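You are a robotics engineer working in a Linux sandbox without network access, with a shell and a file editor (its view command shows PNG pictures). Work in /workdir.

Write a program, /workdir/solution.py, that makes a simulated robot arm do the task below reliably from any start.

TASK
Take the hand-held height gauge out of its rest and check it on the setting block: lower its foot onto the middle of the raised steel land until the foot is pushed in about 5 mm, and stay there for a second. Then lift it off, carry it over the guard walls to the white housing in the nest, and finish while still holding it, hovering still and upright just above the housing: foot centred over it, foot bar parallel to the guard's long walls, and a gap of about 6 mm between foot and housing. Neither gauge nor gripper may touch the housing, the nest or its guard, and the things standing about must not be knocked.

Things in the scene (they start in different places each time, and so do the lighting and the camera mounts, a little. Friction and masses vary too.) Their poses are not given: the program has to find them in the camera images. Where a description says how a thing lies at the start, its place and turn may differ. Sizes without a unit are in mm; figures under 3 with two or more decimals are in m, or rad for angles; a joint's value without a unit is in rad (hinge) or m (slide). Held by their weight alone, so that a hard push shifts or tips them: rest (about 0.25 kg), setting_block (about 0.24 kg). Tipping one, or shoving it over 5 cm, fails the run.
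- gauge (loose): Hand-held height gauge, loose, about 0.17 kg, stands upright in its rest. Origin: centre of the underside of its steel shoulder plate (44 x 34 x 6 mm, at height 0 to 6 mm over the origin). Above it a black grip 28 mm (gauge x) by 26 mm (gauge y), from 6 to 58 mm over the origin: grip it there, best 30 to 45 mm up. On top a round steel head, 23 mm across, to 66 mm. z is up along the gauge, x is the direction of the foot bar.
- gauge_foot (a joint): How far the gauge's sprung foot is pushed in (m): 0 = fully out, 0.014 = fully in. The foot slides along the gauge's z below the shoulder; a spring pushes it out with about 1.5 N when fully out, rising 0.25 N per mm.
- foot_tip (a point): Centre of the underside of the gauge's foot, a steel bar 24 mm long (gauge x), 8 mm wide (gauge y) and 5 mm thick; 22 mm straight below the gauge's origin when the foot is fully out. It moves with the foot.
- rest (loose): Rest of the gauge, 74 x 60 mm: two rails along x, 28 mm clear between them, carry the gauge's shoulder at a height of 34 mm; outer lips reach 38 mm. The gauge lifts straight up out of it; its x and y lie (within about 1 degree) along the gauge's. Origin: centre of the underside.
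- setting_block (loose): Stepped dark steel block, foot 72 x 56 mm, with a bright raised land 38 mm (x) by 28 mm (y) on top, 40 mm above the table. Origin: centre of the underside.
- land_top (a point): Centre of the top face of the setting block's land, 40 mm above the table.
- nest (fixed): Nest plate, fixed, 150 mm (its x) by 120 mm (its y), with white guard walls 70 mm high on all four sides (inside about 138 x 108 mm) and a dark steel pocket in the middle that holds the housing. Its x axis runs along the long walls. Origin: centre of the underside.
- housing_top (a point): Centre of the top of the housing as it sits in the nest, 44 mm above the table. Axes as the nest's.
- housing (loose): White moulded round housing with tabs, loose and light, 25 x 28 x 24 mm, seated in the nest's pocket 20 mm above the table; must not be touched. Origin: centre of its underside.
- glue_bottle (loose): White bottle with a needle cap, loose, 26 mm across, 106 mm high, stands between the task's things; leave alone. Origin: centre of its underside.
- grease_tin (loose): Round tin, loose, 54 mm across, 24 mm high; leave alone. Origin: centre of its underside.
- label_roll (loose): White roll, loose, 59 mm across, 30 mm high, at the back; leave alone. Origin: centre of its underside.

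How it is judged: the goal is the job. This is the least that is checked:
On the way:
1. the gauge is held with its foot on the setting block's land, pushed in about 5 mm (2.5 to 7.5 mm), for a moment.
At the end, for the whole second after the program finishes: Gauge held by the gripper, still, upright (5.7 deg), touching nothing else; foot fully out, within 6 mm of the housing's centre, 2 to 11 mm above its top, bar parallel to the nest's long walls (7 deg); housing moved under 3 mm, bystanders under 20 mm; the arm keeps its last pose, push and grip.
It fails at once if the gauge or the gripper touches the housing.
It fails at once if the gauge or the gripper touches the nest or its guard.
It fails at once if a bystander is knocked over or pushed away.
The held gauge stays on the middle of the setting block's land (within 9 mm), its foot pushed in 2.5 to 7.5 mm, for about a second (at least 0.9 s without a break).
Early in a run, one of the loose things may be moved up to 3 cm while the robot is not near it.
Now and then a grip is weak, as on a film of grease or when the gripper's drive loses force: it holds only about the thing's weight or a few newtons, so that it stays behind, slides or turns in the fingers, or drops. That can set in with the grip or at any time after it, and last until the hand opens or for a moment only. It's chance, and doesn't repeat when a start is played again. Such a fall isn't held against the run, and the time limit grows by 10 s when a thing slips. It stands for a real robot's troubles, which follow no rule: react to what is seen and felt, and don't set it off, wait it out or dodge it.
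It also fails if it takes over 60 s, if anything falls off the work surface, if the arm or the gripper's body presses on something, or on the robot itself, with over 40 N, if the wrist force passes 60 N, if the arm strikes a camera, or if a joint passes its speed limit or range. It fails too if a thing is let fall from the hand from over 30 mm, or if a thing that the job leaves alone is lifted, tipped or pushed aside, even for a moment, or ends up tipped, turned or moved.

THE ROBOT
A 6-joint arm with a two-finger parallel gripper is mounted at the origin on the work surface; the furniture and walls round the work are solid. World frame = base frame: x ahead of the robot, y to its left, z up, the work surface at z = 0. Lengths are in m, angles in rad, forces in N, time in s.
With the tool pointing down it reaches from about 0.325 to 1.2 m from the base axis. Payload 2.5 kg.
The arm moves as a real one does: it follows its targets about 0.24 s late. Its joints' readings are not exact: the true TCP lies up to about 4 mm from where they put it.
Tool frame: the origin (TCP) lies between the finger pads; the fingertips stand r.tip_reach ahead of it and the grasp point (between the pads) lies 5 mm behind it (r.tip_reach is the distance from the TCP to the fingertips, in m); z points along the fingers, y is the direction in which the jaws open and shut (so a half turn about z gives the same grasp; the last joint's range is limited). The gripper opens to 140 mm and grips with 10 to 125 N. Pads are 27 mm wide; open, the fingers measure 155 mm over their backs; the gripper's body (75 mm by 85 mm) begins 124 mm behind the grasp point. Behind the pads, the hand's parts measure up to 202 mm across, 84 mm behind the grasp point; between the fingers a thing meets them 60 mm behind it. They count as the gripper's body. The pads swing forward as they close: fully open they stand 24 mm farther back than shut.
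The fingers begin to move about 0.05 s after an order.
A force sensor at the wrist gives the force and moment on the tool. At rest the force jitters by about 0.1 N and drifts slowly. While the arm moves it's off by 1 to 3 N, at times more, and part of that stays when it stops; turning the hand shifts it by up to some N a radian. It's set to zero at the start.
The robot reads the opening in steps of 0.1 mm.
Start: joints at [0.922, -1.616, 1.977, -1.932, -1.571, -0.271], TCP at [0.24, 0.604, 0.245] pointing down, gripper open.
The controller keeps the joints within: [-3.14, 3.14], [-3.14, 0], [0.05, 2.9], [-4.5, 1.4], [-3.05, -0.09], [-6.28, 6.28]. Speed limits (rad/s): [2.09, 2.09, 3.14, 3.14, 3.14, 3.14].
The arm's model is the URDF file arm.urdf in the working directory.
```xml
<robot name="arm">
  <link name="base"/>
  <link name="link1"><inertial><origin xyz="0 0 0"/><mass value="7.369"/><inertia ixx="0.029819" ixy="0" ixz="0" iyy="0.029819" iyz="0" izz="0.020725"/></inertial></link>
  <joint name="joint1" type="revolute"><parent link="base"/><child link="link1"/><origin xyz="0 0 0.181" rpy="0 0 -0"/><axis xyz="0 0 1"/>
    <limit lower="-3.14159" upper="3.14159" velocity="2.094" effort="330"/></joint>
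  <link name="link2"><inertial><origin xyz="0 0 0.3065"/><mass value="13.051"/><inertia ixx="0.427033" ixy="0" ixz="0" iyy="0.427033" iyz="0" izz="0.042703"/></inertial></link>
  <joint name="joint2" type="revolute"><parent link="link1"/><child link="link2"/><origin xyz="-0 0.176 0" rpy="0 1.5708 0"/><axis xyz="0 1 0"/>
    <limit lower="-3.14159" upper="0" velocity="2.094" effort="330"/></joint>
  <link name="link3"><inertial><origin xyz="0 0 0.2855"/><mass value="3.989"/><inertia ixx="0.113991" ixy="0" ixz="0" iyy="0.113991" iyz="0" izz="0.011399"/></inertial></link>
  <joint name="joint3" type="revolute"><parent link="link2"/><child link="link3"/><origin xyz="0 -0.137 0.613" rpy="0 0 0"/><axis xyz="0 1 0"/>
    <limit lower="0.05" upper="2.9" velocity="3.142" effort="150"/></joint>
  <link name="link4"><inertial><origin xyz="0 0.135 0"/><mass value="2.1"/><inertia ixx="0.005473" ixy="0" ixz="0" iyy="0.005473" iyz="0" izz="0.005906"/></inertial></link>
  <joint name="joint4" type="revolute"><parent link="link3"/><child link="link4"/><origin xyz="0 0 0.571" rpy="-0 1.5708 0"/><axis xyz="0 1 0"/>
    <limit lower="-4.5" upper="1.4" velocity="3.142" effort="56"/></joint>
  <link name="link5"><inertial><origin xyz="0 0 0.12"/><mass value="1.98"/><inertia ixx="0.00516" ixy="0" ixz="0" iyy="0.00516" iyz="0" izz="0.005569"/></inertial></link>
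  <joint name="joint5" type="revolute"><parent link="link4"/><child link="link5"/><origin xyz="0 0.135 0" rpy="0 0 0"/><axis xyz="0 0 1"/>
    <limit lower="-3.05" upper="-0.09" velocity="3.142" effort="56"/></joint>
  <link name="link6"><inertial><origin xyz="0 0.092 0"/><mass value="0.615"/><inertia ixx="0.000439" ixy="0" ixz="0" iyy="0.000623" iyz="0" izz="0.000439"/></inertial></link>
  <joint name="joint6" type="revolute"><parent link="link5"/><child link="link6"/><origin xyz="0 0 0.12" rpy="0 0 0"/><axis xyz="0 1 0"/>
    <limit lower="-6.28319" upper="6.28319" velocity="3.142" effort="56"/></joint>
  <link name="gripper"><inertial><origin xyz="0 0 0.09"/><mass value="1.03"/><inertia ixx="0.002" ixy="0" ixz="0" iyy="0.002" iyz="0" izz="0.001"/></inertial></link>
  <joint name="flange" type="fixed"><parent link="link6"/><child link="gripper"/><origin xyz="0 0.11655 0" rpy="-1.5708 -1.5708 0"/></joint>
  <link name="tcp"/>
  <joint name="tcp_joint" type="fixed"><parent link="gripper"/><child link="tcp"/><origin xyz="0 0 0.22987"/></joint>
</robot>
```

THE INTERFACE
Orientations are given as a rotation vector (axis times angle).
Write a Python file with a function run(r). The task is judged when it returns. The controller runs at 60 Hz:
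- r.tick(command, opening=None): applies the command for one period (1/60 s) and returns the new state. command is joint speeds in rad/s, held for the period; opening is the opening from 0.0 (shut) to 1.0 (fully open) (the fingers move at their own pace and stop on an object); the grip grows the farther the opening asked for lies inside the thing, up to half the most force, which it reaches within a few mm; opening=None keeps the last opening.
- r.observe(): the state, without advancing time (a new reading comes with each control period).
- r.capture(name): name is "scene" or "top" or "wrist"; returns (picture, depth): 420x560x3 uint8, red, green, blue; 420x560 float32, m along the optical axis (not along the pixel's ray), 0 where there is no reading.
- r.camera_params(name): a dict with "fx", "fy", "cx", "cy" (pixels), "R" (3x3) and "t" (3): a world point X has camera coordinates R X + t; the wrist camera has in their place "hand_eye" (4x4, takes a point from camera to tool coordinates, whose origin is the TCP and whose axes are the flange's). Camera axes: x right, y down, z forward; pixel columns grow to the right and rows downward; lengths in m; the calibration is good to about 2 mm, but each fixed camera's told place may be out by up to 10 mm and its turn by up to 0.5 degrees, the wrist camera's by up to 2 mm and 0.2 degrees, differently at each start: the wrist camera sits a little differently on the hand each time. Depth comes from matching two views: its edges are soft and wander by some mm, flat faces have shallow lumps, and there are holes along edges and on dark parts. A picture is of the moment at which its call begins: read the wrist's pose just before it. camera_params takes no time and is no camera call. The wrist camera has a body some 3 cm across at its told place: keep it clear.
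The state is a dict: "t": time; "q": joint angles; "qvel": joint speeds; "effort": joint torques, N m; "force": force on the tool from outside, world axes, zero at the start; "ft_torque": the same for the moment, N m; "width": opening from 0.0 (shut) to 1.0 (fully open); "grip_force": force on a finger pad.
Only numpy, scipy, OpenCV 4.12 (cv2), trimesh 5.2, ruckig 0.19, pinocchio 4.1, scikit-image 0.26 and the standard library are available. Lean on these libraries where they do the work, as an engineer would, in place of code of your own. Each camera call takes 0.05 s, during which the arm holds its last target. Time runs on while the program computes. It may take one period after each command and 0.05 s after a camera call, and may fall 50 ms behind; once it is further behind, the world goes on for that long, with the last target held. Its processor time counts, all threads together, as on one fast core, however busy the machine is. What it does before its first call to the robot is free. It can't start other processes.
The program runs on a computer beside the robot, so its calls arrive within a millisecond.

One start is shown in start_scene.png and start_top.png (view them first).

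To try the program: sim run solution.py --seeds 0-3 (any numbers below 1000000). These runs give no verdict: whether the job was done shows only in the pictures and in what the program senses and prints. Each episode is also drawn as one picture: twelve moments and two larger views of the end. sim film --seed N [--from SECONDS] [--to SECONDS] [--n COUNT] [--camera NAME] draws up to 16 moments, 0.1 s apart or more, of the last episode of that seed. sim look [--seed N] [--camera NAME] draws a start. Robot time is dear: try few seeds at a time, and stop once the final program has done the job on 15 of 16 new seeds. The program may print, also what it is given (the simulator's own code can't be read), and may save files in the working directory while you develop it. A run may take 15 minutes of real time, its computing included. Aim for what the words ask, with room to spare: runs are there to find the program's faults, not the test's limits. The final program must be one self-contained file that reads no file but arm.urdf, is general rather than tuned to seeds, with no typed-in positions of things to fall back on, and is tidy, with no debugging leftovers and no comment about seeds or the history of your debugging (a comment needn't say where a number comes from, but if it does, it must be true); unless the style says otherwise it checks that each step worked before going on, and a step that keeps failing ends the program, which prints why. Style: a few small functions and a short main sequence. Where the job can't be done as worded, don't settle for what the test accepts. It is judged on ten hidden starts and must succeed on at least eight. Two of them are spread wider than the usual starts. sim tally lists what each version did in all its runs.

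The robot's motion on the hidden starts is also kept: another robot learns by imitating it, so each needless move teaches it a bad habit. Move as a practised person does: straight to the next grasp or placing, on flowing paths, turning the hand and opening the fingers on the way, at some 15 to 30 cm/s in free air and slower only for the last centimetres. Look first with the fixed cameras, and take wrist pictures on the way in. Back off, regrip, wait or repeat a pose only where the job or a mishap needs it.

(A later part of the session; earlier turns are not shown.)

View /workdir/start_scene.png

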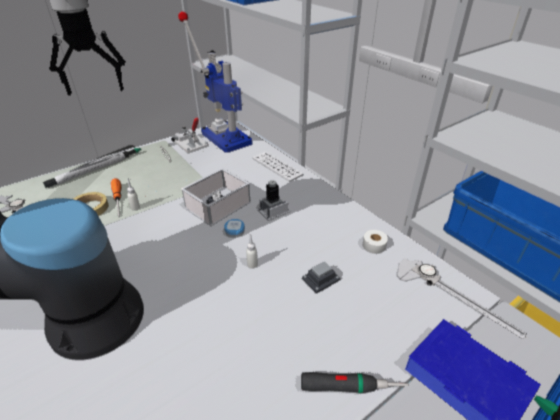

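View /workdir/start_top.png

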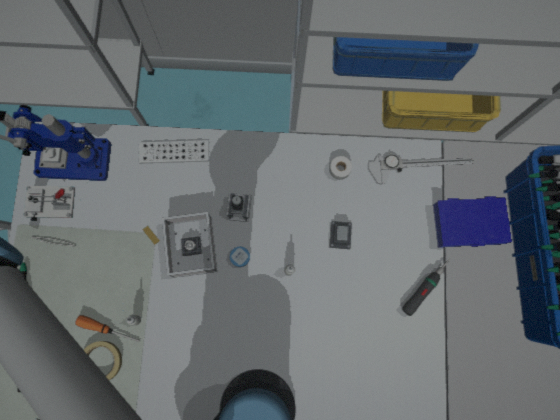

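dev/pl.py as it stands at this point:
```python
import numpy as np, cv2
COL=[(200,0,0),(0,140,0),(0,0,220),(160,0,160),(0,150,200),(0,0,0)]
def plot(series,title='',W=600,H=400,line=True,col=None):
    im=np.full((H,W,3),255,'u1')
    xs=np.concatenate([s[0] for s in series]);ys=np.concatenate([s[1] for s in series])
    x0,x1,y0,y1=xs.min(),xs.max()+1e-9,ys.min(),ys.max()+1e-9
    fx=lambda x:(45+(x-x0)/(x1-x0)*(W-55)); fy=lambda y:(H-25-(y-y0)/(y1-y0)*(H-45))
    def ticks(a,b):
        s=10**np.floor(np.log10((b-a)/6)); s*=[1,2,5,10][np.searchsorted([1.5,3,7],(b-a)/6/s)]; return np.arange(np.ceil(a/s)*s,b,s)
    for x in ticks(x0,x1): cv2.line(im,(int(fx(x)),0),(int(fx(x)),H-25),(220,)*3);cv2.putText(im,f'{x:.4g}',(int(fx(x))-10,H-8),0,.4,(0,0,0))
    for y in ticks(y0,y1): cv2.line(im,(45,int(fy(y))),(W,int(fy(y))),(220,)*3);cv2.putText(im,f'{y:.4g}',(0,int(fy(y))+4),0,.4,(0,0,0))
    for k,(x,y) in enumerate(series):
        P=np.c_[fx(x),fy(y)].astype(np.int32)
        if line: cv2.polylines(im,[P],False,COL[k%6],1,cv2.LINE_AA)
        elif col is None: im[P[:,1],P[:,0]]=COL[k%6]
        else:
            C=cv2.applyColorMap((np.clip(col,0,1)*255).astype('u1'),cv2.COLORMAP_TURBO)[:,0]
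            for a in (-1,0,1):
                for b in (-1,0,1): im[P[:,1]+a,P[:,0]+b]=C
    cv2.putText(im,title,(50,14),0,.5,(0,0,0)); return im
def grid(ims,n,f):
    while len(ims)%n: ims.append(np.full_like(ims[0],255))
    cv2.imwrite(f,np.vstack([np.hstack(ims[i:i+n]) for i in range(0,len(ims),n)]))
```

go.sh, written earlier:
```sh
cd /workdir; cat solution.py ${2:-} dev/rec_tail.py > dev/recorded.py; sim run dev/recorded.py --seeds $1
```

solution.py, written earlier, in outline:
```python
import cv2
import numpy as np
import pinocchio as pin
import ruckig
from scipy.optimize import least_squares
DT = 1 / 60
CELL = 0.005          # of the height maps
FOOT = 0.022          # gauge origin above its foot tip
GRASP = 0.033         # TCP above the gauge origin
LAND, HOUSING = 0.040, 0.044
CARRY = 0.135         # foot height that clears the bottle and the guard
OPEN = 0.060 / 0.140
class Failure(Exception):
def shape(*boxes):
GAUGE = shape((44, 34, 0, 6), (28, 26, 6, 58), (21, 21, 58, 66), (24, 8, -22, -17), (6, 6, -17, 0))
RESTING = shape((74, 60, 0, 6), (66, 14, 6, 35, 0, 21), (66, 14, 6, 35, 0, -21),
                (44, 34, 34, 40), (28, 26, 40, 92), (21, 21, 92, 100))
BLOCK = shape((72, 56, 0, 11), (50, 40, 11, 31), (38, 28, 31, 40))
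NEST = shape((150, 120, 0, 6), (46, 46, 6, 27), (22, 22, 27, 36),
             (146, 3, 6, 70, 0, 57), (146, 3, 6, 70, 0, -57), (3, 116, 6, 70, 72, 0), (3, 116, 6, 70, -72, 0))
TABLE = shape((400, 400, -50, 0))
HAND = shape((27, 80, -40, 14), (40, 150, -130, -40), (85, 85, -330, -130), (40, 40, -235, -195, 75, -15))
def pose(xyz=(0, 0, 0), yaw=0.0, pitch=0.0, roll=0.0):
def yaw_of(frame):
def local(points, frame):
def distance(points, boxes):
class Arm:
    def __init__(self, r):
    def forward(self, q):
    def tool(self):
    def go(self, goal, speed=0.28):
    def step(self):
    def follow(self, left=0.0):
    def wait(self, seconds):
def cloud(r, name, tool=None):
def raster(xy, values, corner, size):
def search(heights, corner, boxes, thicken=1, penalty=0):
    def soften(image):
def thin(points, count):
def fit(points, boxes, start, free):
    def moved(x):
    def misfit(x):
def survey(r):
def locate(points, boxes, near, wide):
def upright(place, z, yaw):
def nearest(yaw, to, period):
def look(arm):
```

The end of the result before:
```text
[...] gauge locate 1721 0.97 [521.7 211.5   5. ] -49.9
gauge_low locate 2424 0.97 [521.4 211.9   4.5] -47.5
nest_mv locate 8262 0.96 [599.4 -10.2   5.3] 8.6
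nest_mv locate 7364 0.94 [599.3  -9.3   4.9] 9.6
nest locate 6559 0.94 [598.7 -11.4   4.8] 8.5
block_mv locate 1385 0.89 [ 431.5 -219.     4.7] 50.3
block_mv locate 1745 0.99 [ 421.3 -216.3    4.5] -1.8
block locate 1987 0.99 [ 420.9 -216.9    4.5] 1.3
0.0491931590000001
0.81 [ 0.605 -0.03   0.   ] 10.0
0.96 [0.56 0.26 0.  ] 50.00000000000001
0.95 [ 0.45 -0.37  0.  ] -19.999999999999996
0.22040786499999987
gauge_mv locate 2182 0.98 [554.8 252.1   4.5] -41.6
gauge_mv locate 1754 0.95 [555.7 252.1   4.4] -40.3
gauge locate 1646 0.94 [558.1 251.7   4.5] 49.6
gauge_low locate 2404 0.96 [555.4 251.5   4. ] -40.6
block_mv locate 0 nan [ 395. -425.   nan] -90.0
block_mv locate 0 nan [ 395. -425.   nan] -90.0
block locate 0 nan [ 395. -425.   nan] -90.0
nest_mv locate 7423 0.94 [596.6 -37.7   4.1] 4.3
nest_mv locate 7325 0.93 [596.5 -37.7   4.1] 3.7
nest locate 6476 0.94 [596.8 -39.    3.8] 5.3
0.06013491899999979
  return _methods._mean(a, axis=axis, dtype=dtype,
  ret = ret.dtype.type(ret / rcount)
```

```bash
cd /workdir; bash dev/go.sh 20-21
```

```text
seed 20: ran (16.99 s, 0.26 s of it while the program computed)
  peaks (forces smoothed over 0.04 s; joint_speed as a share of its limit): {'wrist_N': 17.23, 'joint_speed': 0.44}
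  printed:
    0.8 [ 0.57 -0.12  0.  ] -10.0
    0.97 [ 0.36 -0.25  0.  ] -19.999999999999996
    0.97 [0.375 0.22  0.   ] 40.0
    locate 2314 0.97 [ 368.6 -240.4    3.8] -9.7
    locate 1814 0.97 [ 366.5 -241.1    4. ] -7.6
    width 24.471999999999998 50.5122184753418 -1.5902773407317584e-15
    locate 1909 1.0 [375.7 210.3   3.7] 32.7
    locate 1574 0.99 [375.7 210.6   3.6] 34.3
    touch 0.09861459773425785
    locate 8822 0.94 [ 575.  -106.     3.8] -9.5
    locate 6508 0.9 [ 575.  -106.6    3.6] -9.4
    dev/r_217825939.pkl
seed 21: ran (15.02 s, 0.12 s of it while the program computed)
  peaks (forces smoothed over 0.04 s; joint_speed as a share of its limit): {'wrist_N': 18.5, 'joint_speed': 0.29}
  printed:
    0.8 [ 0.605 -0.005  0.   ] 10.0
    0.96 [0.525 0.215 0.   ] -50.00000000000001
    0.97 [ 0.415 -0.185  0.   ] -10.0
    locate 1931 0.96 [520.3 213.7   5.3] -45.1
    locate 1832 0.96 [520.8 212.2   5.1] -46.3
    width 26.067999999999998 62.099536657333374 90.0
    locate 2206 1.0 [ 422.3 -216.     4.6] -0.6
    locate 2093 0.99 [ 421.9 -216.3    4.3] -0.3
    touch 0.09932376540393162
    locate 5995 0.95 [599.3 -14.8   4.4] 9.4
    locate 5753 0.93 [599.3 -12.8   4.5] 8.4
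    dev/r_217843724.pkl
seed 20 drawn, picture: /workdir/pics/film_9_20.png
seed 21 drawn, picture: /workdir/pics/film_9_21.png
2 run
```

```bash
cd /workdir; cat > dev/show.py <<'E'
import pickle,sys,numpy as np,cv2,pinocchio as pin
from pl import *
m=pin.buildModelFromUrdf('/workdir/arm.urdf');dat=m.createData();F=m.getFrameId('tcp')
def fk(q):
    pin.framesForwardKinematics(m,dat,q); return dat.oMf[F].copy()
def load(f):
    D=pickle.load(open(f,'rb'));L=[l[0] for l in D['log']]
    for k in ['t','force','width','grip_force','q','ft_torque']: D[k]=np.array([s[k] for s in L])
    D['P']=np.array([fk(q).translation for q in D['q']]);return D
if __name__=='__main__':
  ims=[]
  for f in sys.argv[1:]:
    D=load(f);t=D['t']
    ims+=[plot([(t,x) for x in D['force'].T.clip(-8,8)],'F '+f),plot([(t,D['width'].clip(0,.3)*140),(t,D['grip_force'])],'width, grip'),plot([(t,D['P'][:,2]),(t[1:],np.linalg.norm(np.diff(D['P'],axis=0),axis=1)/np.diff(t))],'z, speed')]
  grid(ims,3,'dev/a.png')
  W=[(s,p) for n,s,p in D['pics'] if n=='wrist']
  ims=[]
  for s,p in W[:16]:
    im=np.ascontiguousarray(p[0][...,::-1]);cv2.putText(im,'%.2f'%s['t'],(5,25),0,.8,(0,0,255),2);ims.append(im if len(W)<10 else cv2.resize(im,None,fx=.8,fy=.8))
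  grid(ims,3 if len(W)<10 else 4,'dev/b.png')
E
python3 dev/show.py dev/r_217825939.pkl dev/r_217843724.pkl
```

View /workdir/dev/a.png

View /workdir/dev/b.png

View /workdir/pics/film_9_20.png

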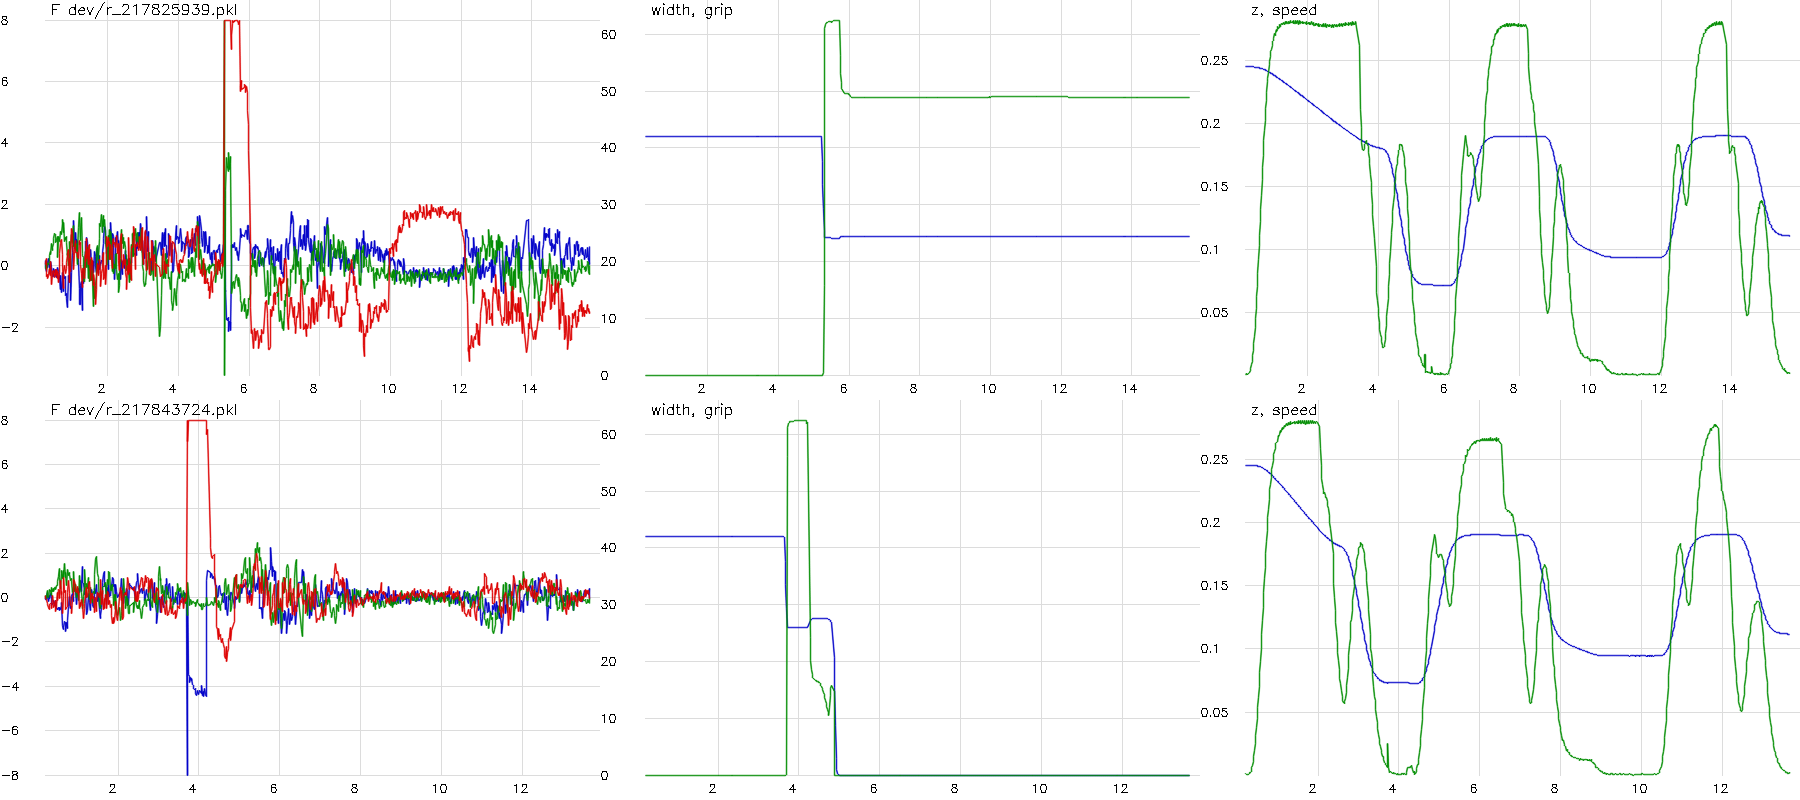

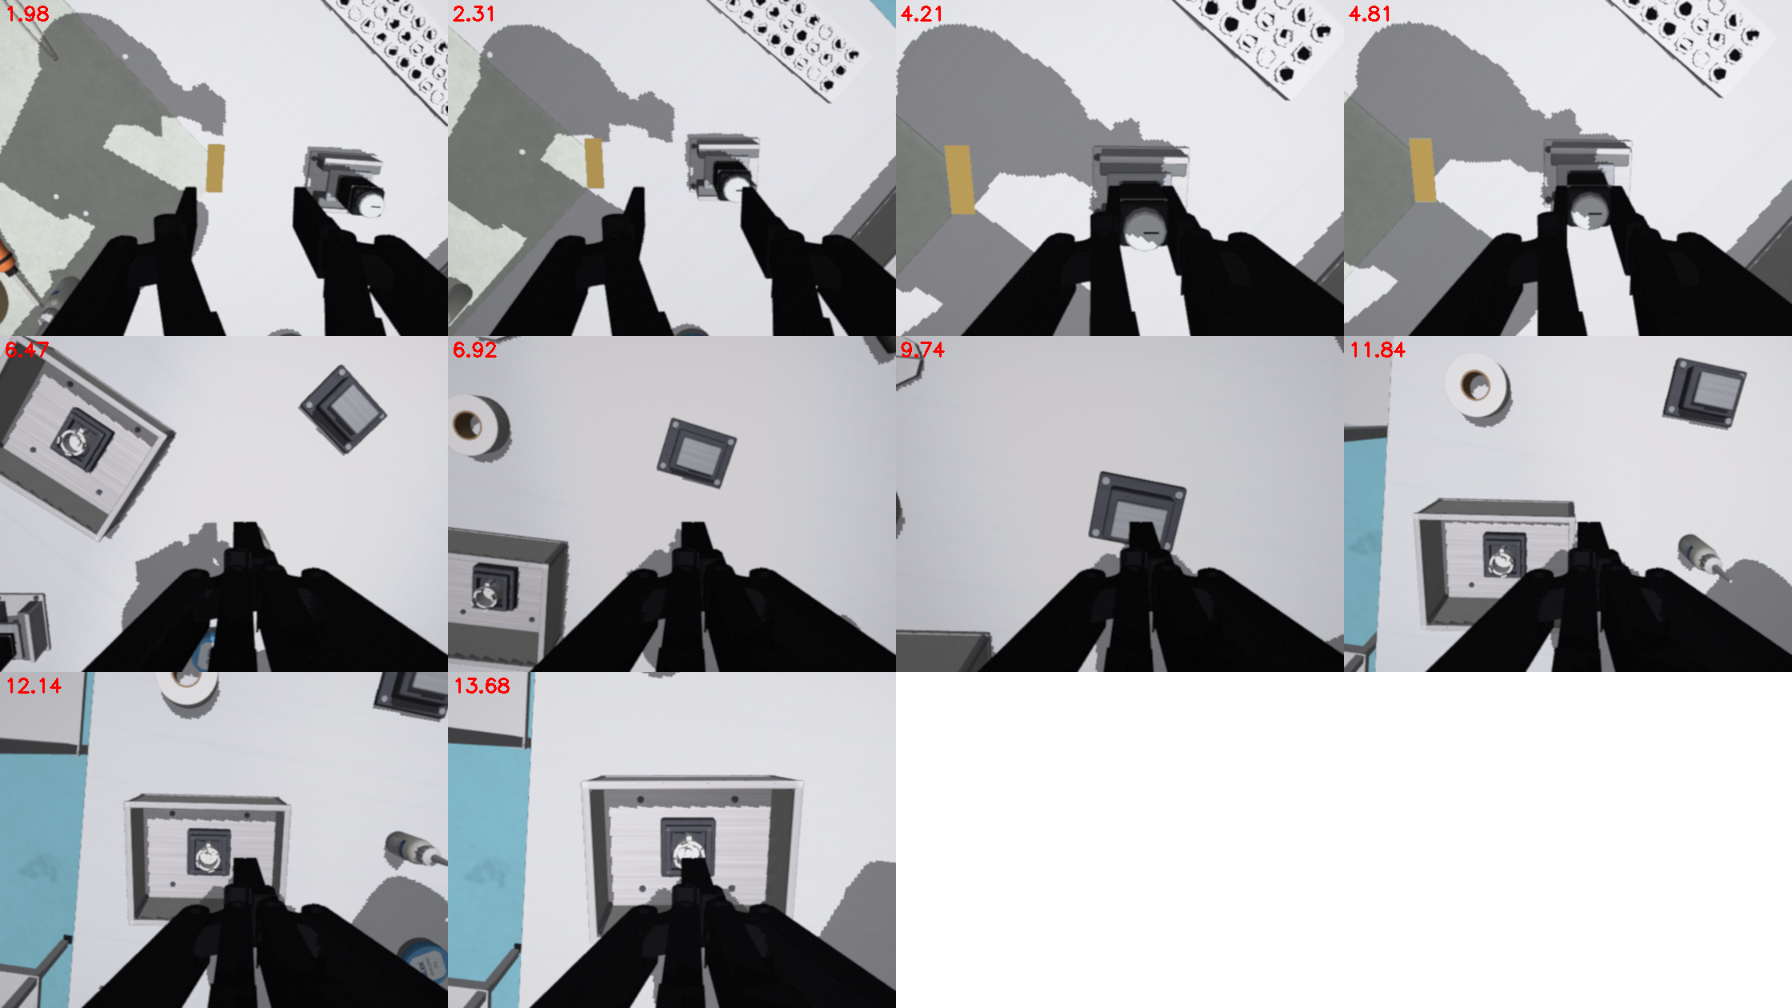

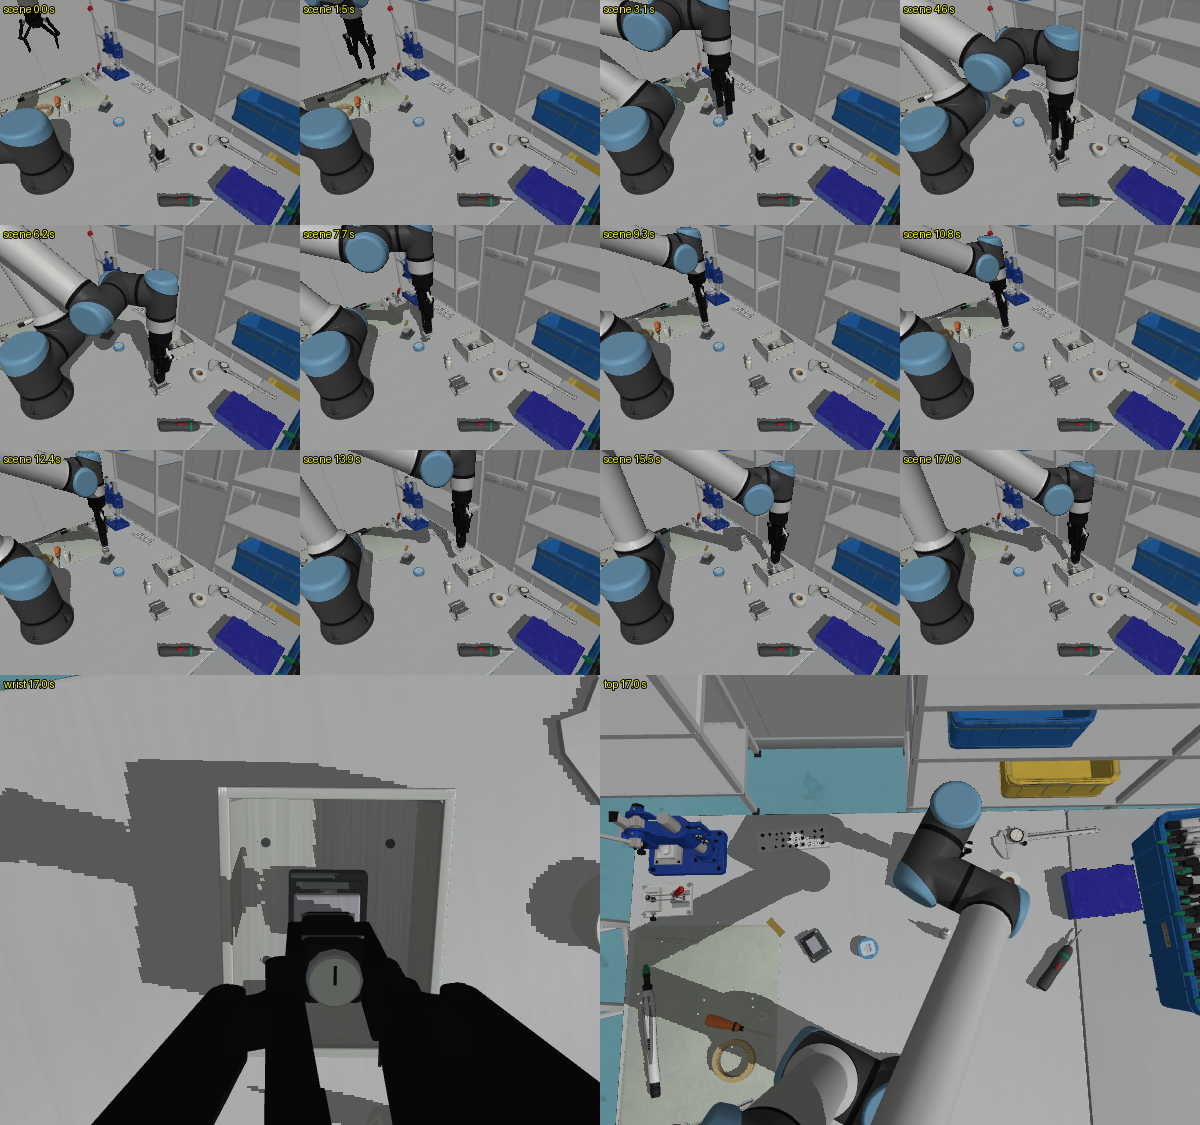

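```bash
cd /workdir; cat > dev/t3.py <<'E'
import sys,time;sys.path.insert(0,'/workdir')
from show import *
from solution import *
class R:
    def __init__(s,pic,p): s.pic,s.p=pic,p
    def capture(s,n): return s.pic
    def camera_params(s,n): return s.p
ims=[];crop=[]
for f,ks,qt in (('dev/r_217825939.pkl',range(2,10),0),('dev/r_217843724.pkl',[2,3],np.pi/2)):
  D=load(f);W=[(s,p) for n,s,p in D['pics'] if n=='wrist']
  for k in ks:
    s,p=W[k];X,c=cloud(R(p,D['p']['wrist']),'wrist',pin.SE3.Identity())
    X=X[(abs(X[:,0])<.05)&(abs(X[:,1])<.03)&(abs(X[:,2]-.01)<.07)]
    G=(pose([0,0,.033],0,0,np.pi)*pose(yaw=-qt))
    P=X[(abs(X[:,1])<.011)&(distance(local(X,G),GAUGE)<.015)];t=time.process_time()
    sh,G2=fit(thin(P,400),GAUGE,G,[0,1,2,4 if qt==0 else 5])
    print(s['t'],len(P),sh,(G2.translation*1e3).round(1),np.degrees(pin.log3(G2.rotation@G.rotation.T)).round(1),((G2*pose([0,0,-FOOT])).translation*1e3).round(1),time.process_time()-t)
    if k in(2,3,9):
      Y=X[abs(X[:,1])<.011]*1e3;X=X*1e3
      ims+=[plot([(Y[:,0],-Y[:,2])],line=False,col=Y[:,1]/30+.5,W=360),plot([(X[:,1],X[:,0])],line=False,col=.5-X[:,2]/100,W=360)]
      d=p[1][170:330,230:380];c=cv2.applyColorMap((np.clip((d-.16)/.12,0,1)*255).astype('u1'),cv2.COLORMAP_TURBO);c[d==0]=0
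      crop.append(cv2.resize(np.vstack([p[0][170:330,230:380,::-1],c]),(360,768)))
cv2.imwrite('dev/a.png',np.vstack([np.hstack(crop),np.hstack(ims[::2]),np.hstack(ims[1::2])]))
D=load('dev/r_217825939.pkl');k=(D['t']>9.3)&(D['t']<12.4)
grid([plot([(D['t'][k],D['force'][k,2]),(D['t'][k],(D['P'][k,2].clip(0,.108)-.0986)*500)],W=900),plot([(D['P'][k,2].clip(0,.11)*1e3,D['force'][k,2])],W=900)],2,'dev/b.png')
E
OMP_NUM_THREADS=1 python3 dev/t3.py
```

View /workdir/dev/a.png

View /workdir/dev/b.png

```text
5.7917 1327 0.8781038374717833 [ 0.4 -0.1 34. ] [ 0.   0.8 -0. ] [ 0.7 -0.1 56. ] 0.00755355000000002
6.3917 1159 0.9689922480620154 [-0.2 -0.2 34. ] [ 0.   0.3 -0. ] [-0.  -0.2 56. ] 0.006395085000000078
8.1583 1185 0.9620253164556962 [ 0.1 -0.1 34. ] [ 0.   0.4 -0. ] [ 0.2 -0.1 56. ] 0.007382564000000036
8.4583 1133 0.9656084656084656 [-0.7 -0.1 33.8] [ 0.  -0.6  0. ] [-0.9 -0.1 55.8] 0.007022117000000105
11.275 1317 0.8815489749430524 [ 0.7 -0.  34. ] [ 0.   1.3 -0. ] [ 1.2 -0.  56. ] 0.006828865000000017
13.7417 1225 0.9559902200488998 [-0.2 -0.  33.9] [-0.  -0.1  0. ] [-0.3 -0.  55.9] 0.006583141999999986
14.1083 1157 0.9585492227979274 [-0.5 -0.2 33.9] [ 0.  -0.2  0. ] [-0.6 -0.2 55.9] 0.0063481330000000336
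15.6417 1188 0.9797979797979798 [-0.1 -0.1 34.1] [-0.   0.2 -0. ] [-0.  -0.1 56.1] 0.006236388000000037
4.2083 1277 0.8732394366197183 [ 1.3 -0.5 34.9] [ 0.   2.5 -0. ] [ 2.3 -0.5 56.9] 0.008771458999999981
4.8083 804 0.681592039800995 [ 9.8  5.  38. ] [ 0.  24.4 -0. ] [18.9  5.  58.1] 0.010916598999999971
```

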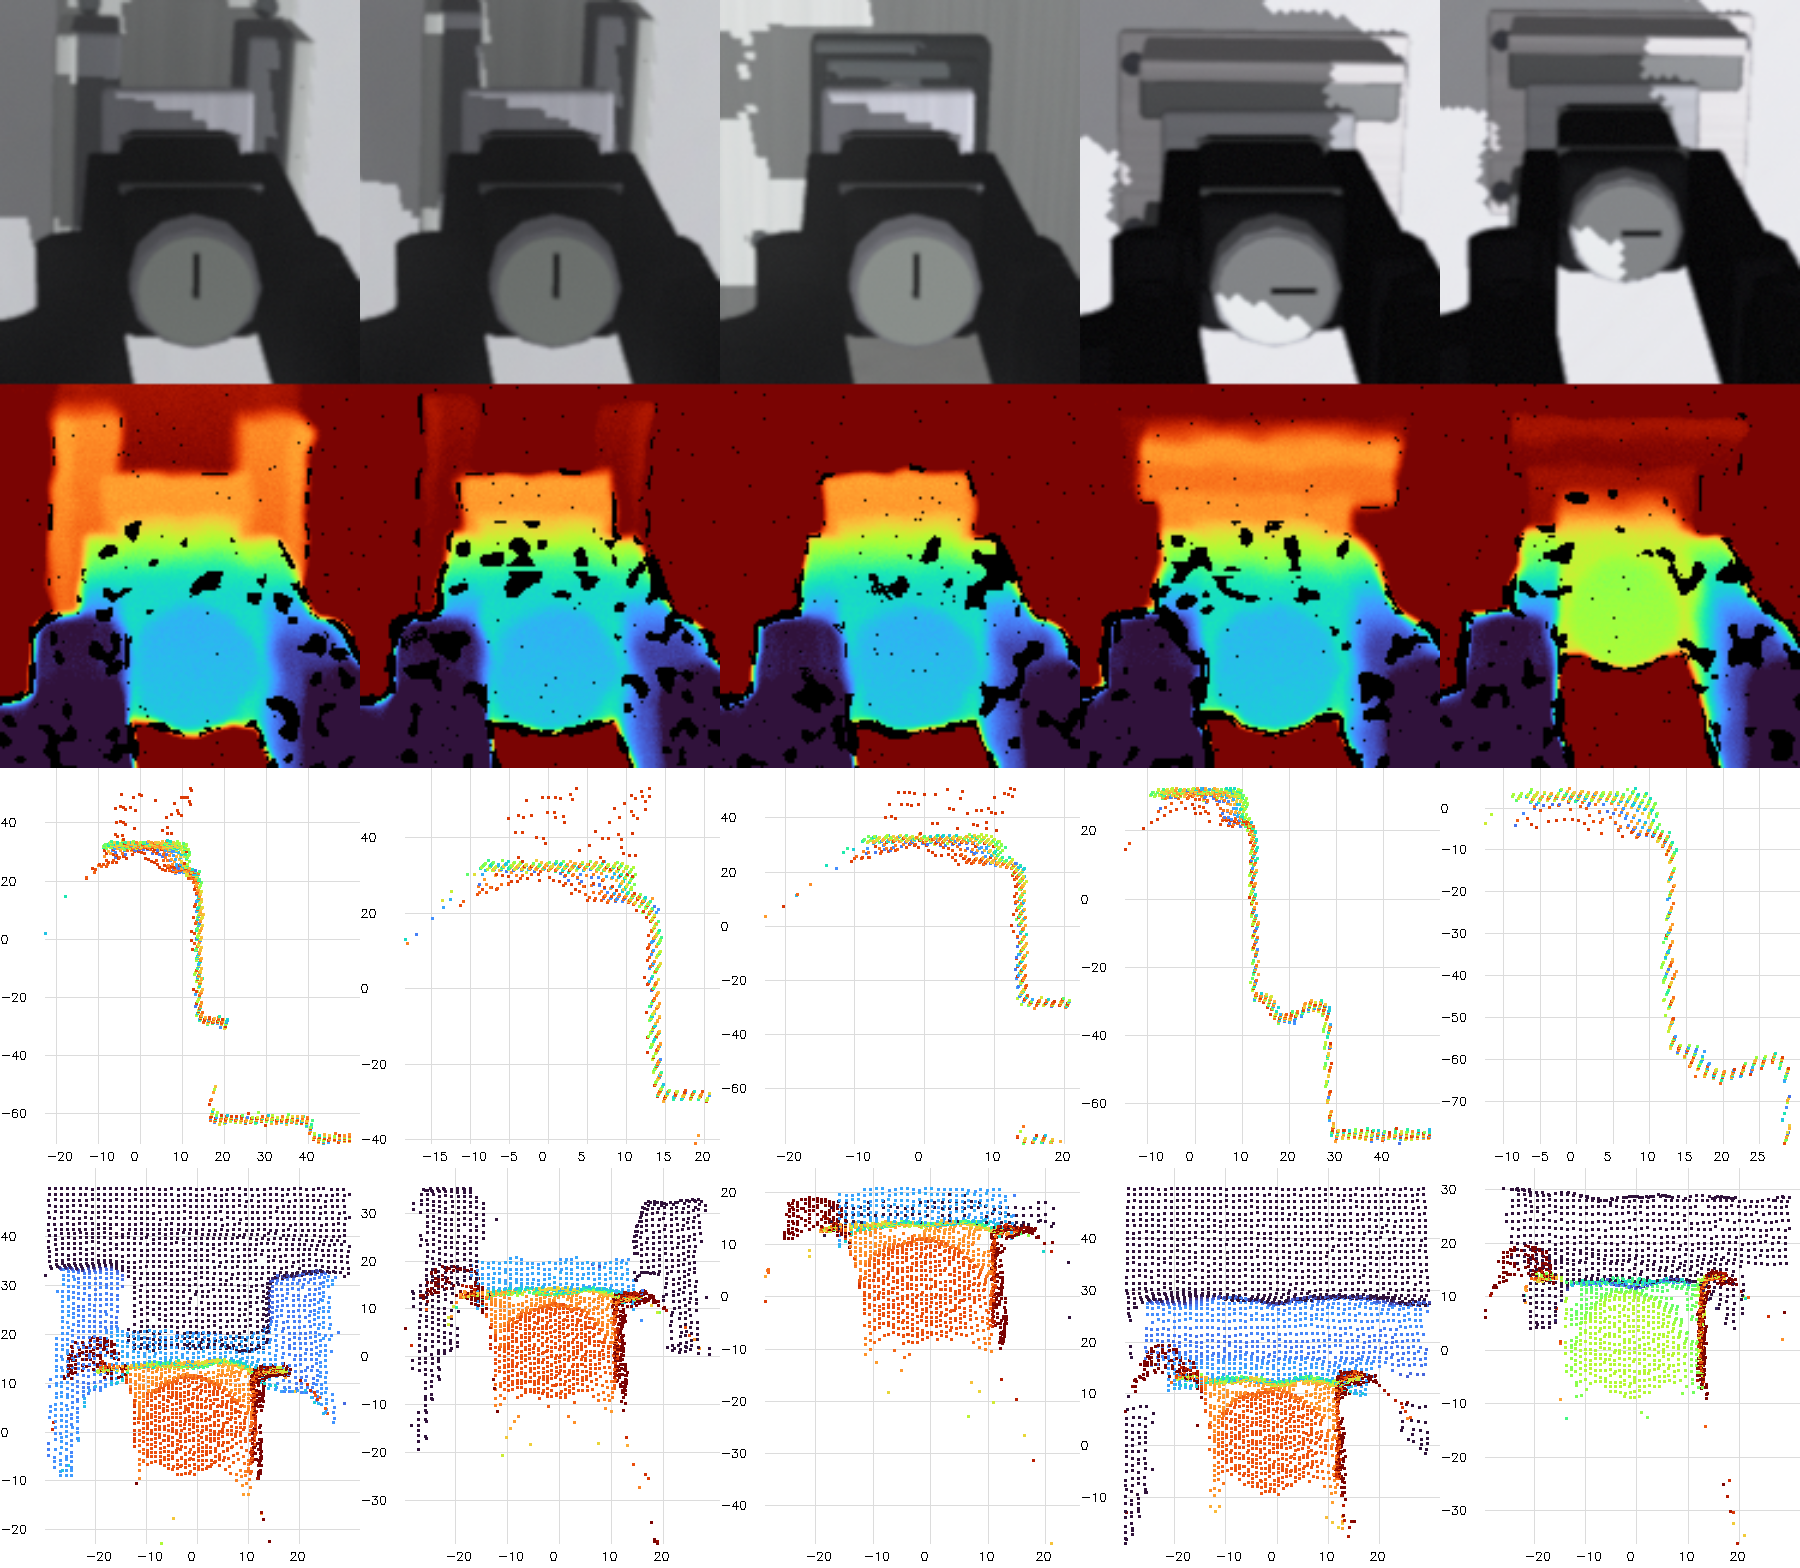

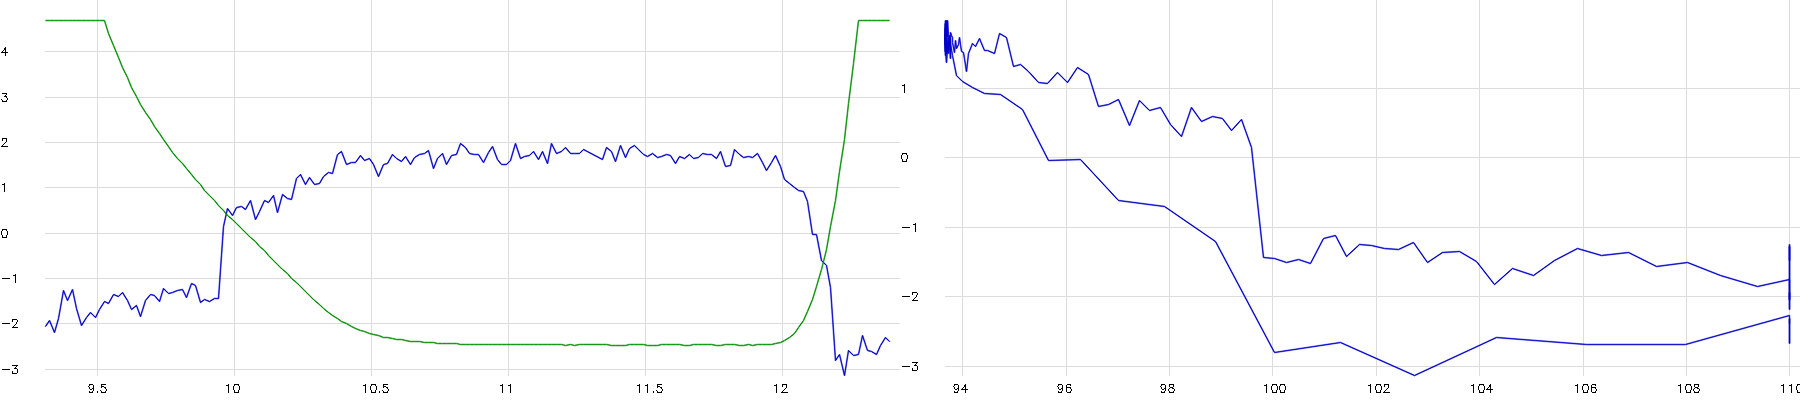

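```bash
cd /workdir; cat > dev/t4.py <<'E'
import sys,time;sys.path.insert(0,'/workdir')
from show import *
from solution import *
class R:
    def __init__(s,pic,p): s.pic,s.p=pic,p
    def capture(s,n): return s.pic
    def camera_params(s,n): return s.p
ims=[]
D=load('dev/r_217825939.pkl');W=[(s,p) for n,s,p in D['pics'] if n=='wrist']
for k in (1,4):
    s,p=W[k];X,c=cloud(R(p,D['p']['wrist']),'wrist',pin.SE3.Identity());X=X[X[:,2]<.03]*1e3
    ims+=[plot([(X[:,1],-X[:,2])],line=False,W=420,H=420),plot([(X[:,0],-X[:,2])],line=False,W=420,H=420)]
for f,c0,y0 in (('dev/r_217825939.pkl',(.574,-.108,.004),-.17),('dev/r_217843724.pkl',(.599,-.012,.004),.15)):
  D=load(f);W=[(s,p) for n,s,p in D['pics'] if n=='wrist'];cp=D['p']['wrist']
  for s,p in W[-3:]:
    T=fk(s['q']);X,c=cloud(R(p,cp),'wrist',T);X=X[distance(local(X,T),shape((60,300,-300,60)))>0];N=locate(X,NEST,pose(c0,y0),False)
    im=cv2.resize(p[0][...,::-1],None,fx=3,fy=3,interpolation=cv2.INTER_CUBIC);C=T*pin.SE3(cp['hand_eye'])
    def pr(P):
        L=local(P@N.rotation.T+N.translation,C);return np.int32((L[:,:2]/L[:,2:]*cp['fx']+[cp['cx'],cp['cy']])*3+1)
    for a,b,z in((23,23,28),(69,54,70),(75,60,70)): cv2.polylines(im,[pr(np.array([[a,b,z],[-a,b,z],[-a,-b,z],[a,-b,z]])/1e3)],True,(0,0,255))
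    a=np.linspace(0,6.3,30);cv2.polylines(im,[pr(np.c_[.012*np.cos(a),.012*np.sin(a),a*0+.044])],True,(0,255,0))
    c=pr(np.array([[0,0,.05]]))[0];ims.append(cv2.getRectSubPix(im,(840,840),tuple(map(float,c))))
cv2.imwrite('dev/a.png',np.vstack([np.hstack(ims[:4]),cv2.resize(np.hstack(ims[4:7]),(1680,560)),cv2.resize(np.hstack(ims[7:]),(1680,560))]))
E
OMP_NUM_THREADS=1 python3 dev/t4.py
```

View /workdir/dev/a.png

```text
locate 8633 0.94 [ 574.6 -108.1    3.8] -9.5
locate 6364 0.93 [ 574.8 -108.7    3.8] -9.7
locate 7431 0.97 [ 574.2 -109.2    4. ] -9.4
locate 5816 0.95 [598.9 -13.1   4.6] 8.5
locate 5598 0.93 [599.2 -12.6   4.4] 8.3
locate 9200 0.93 [599.8 -12.4   4.1] 8.8
```

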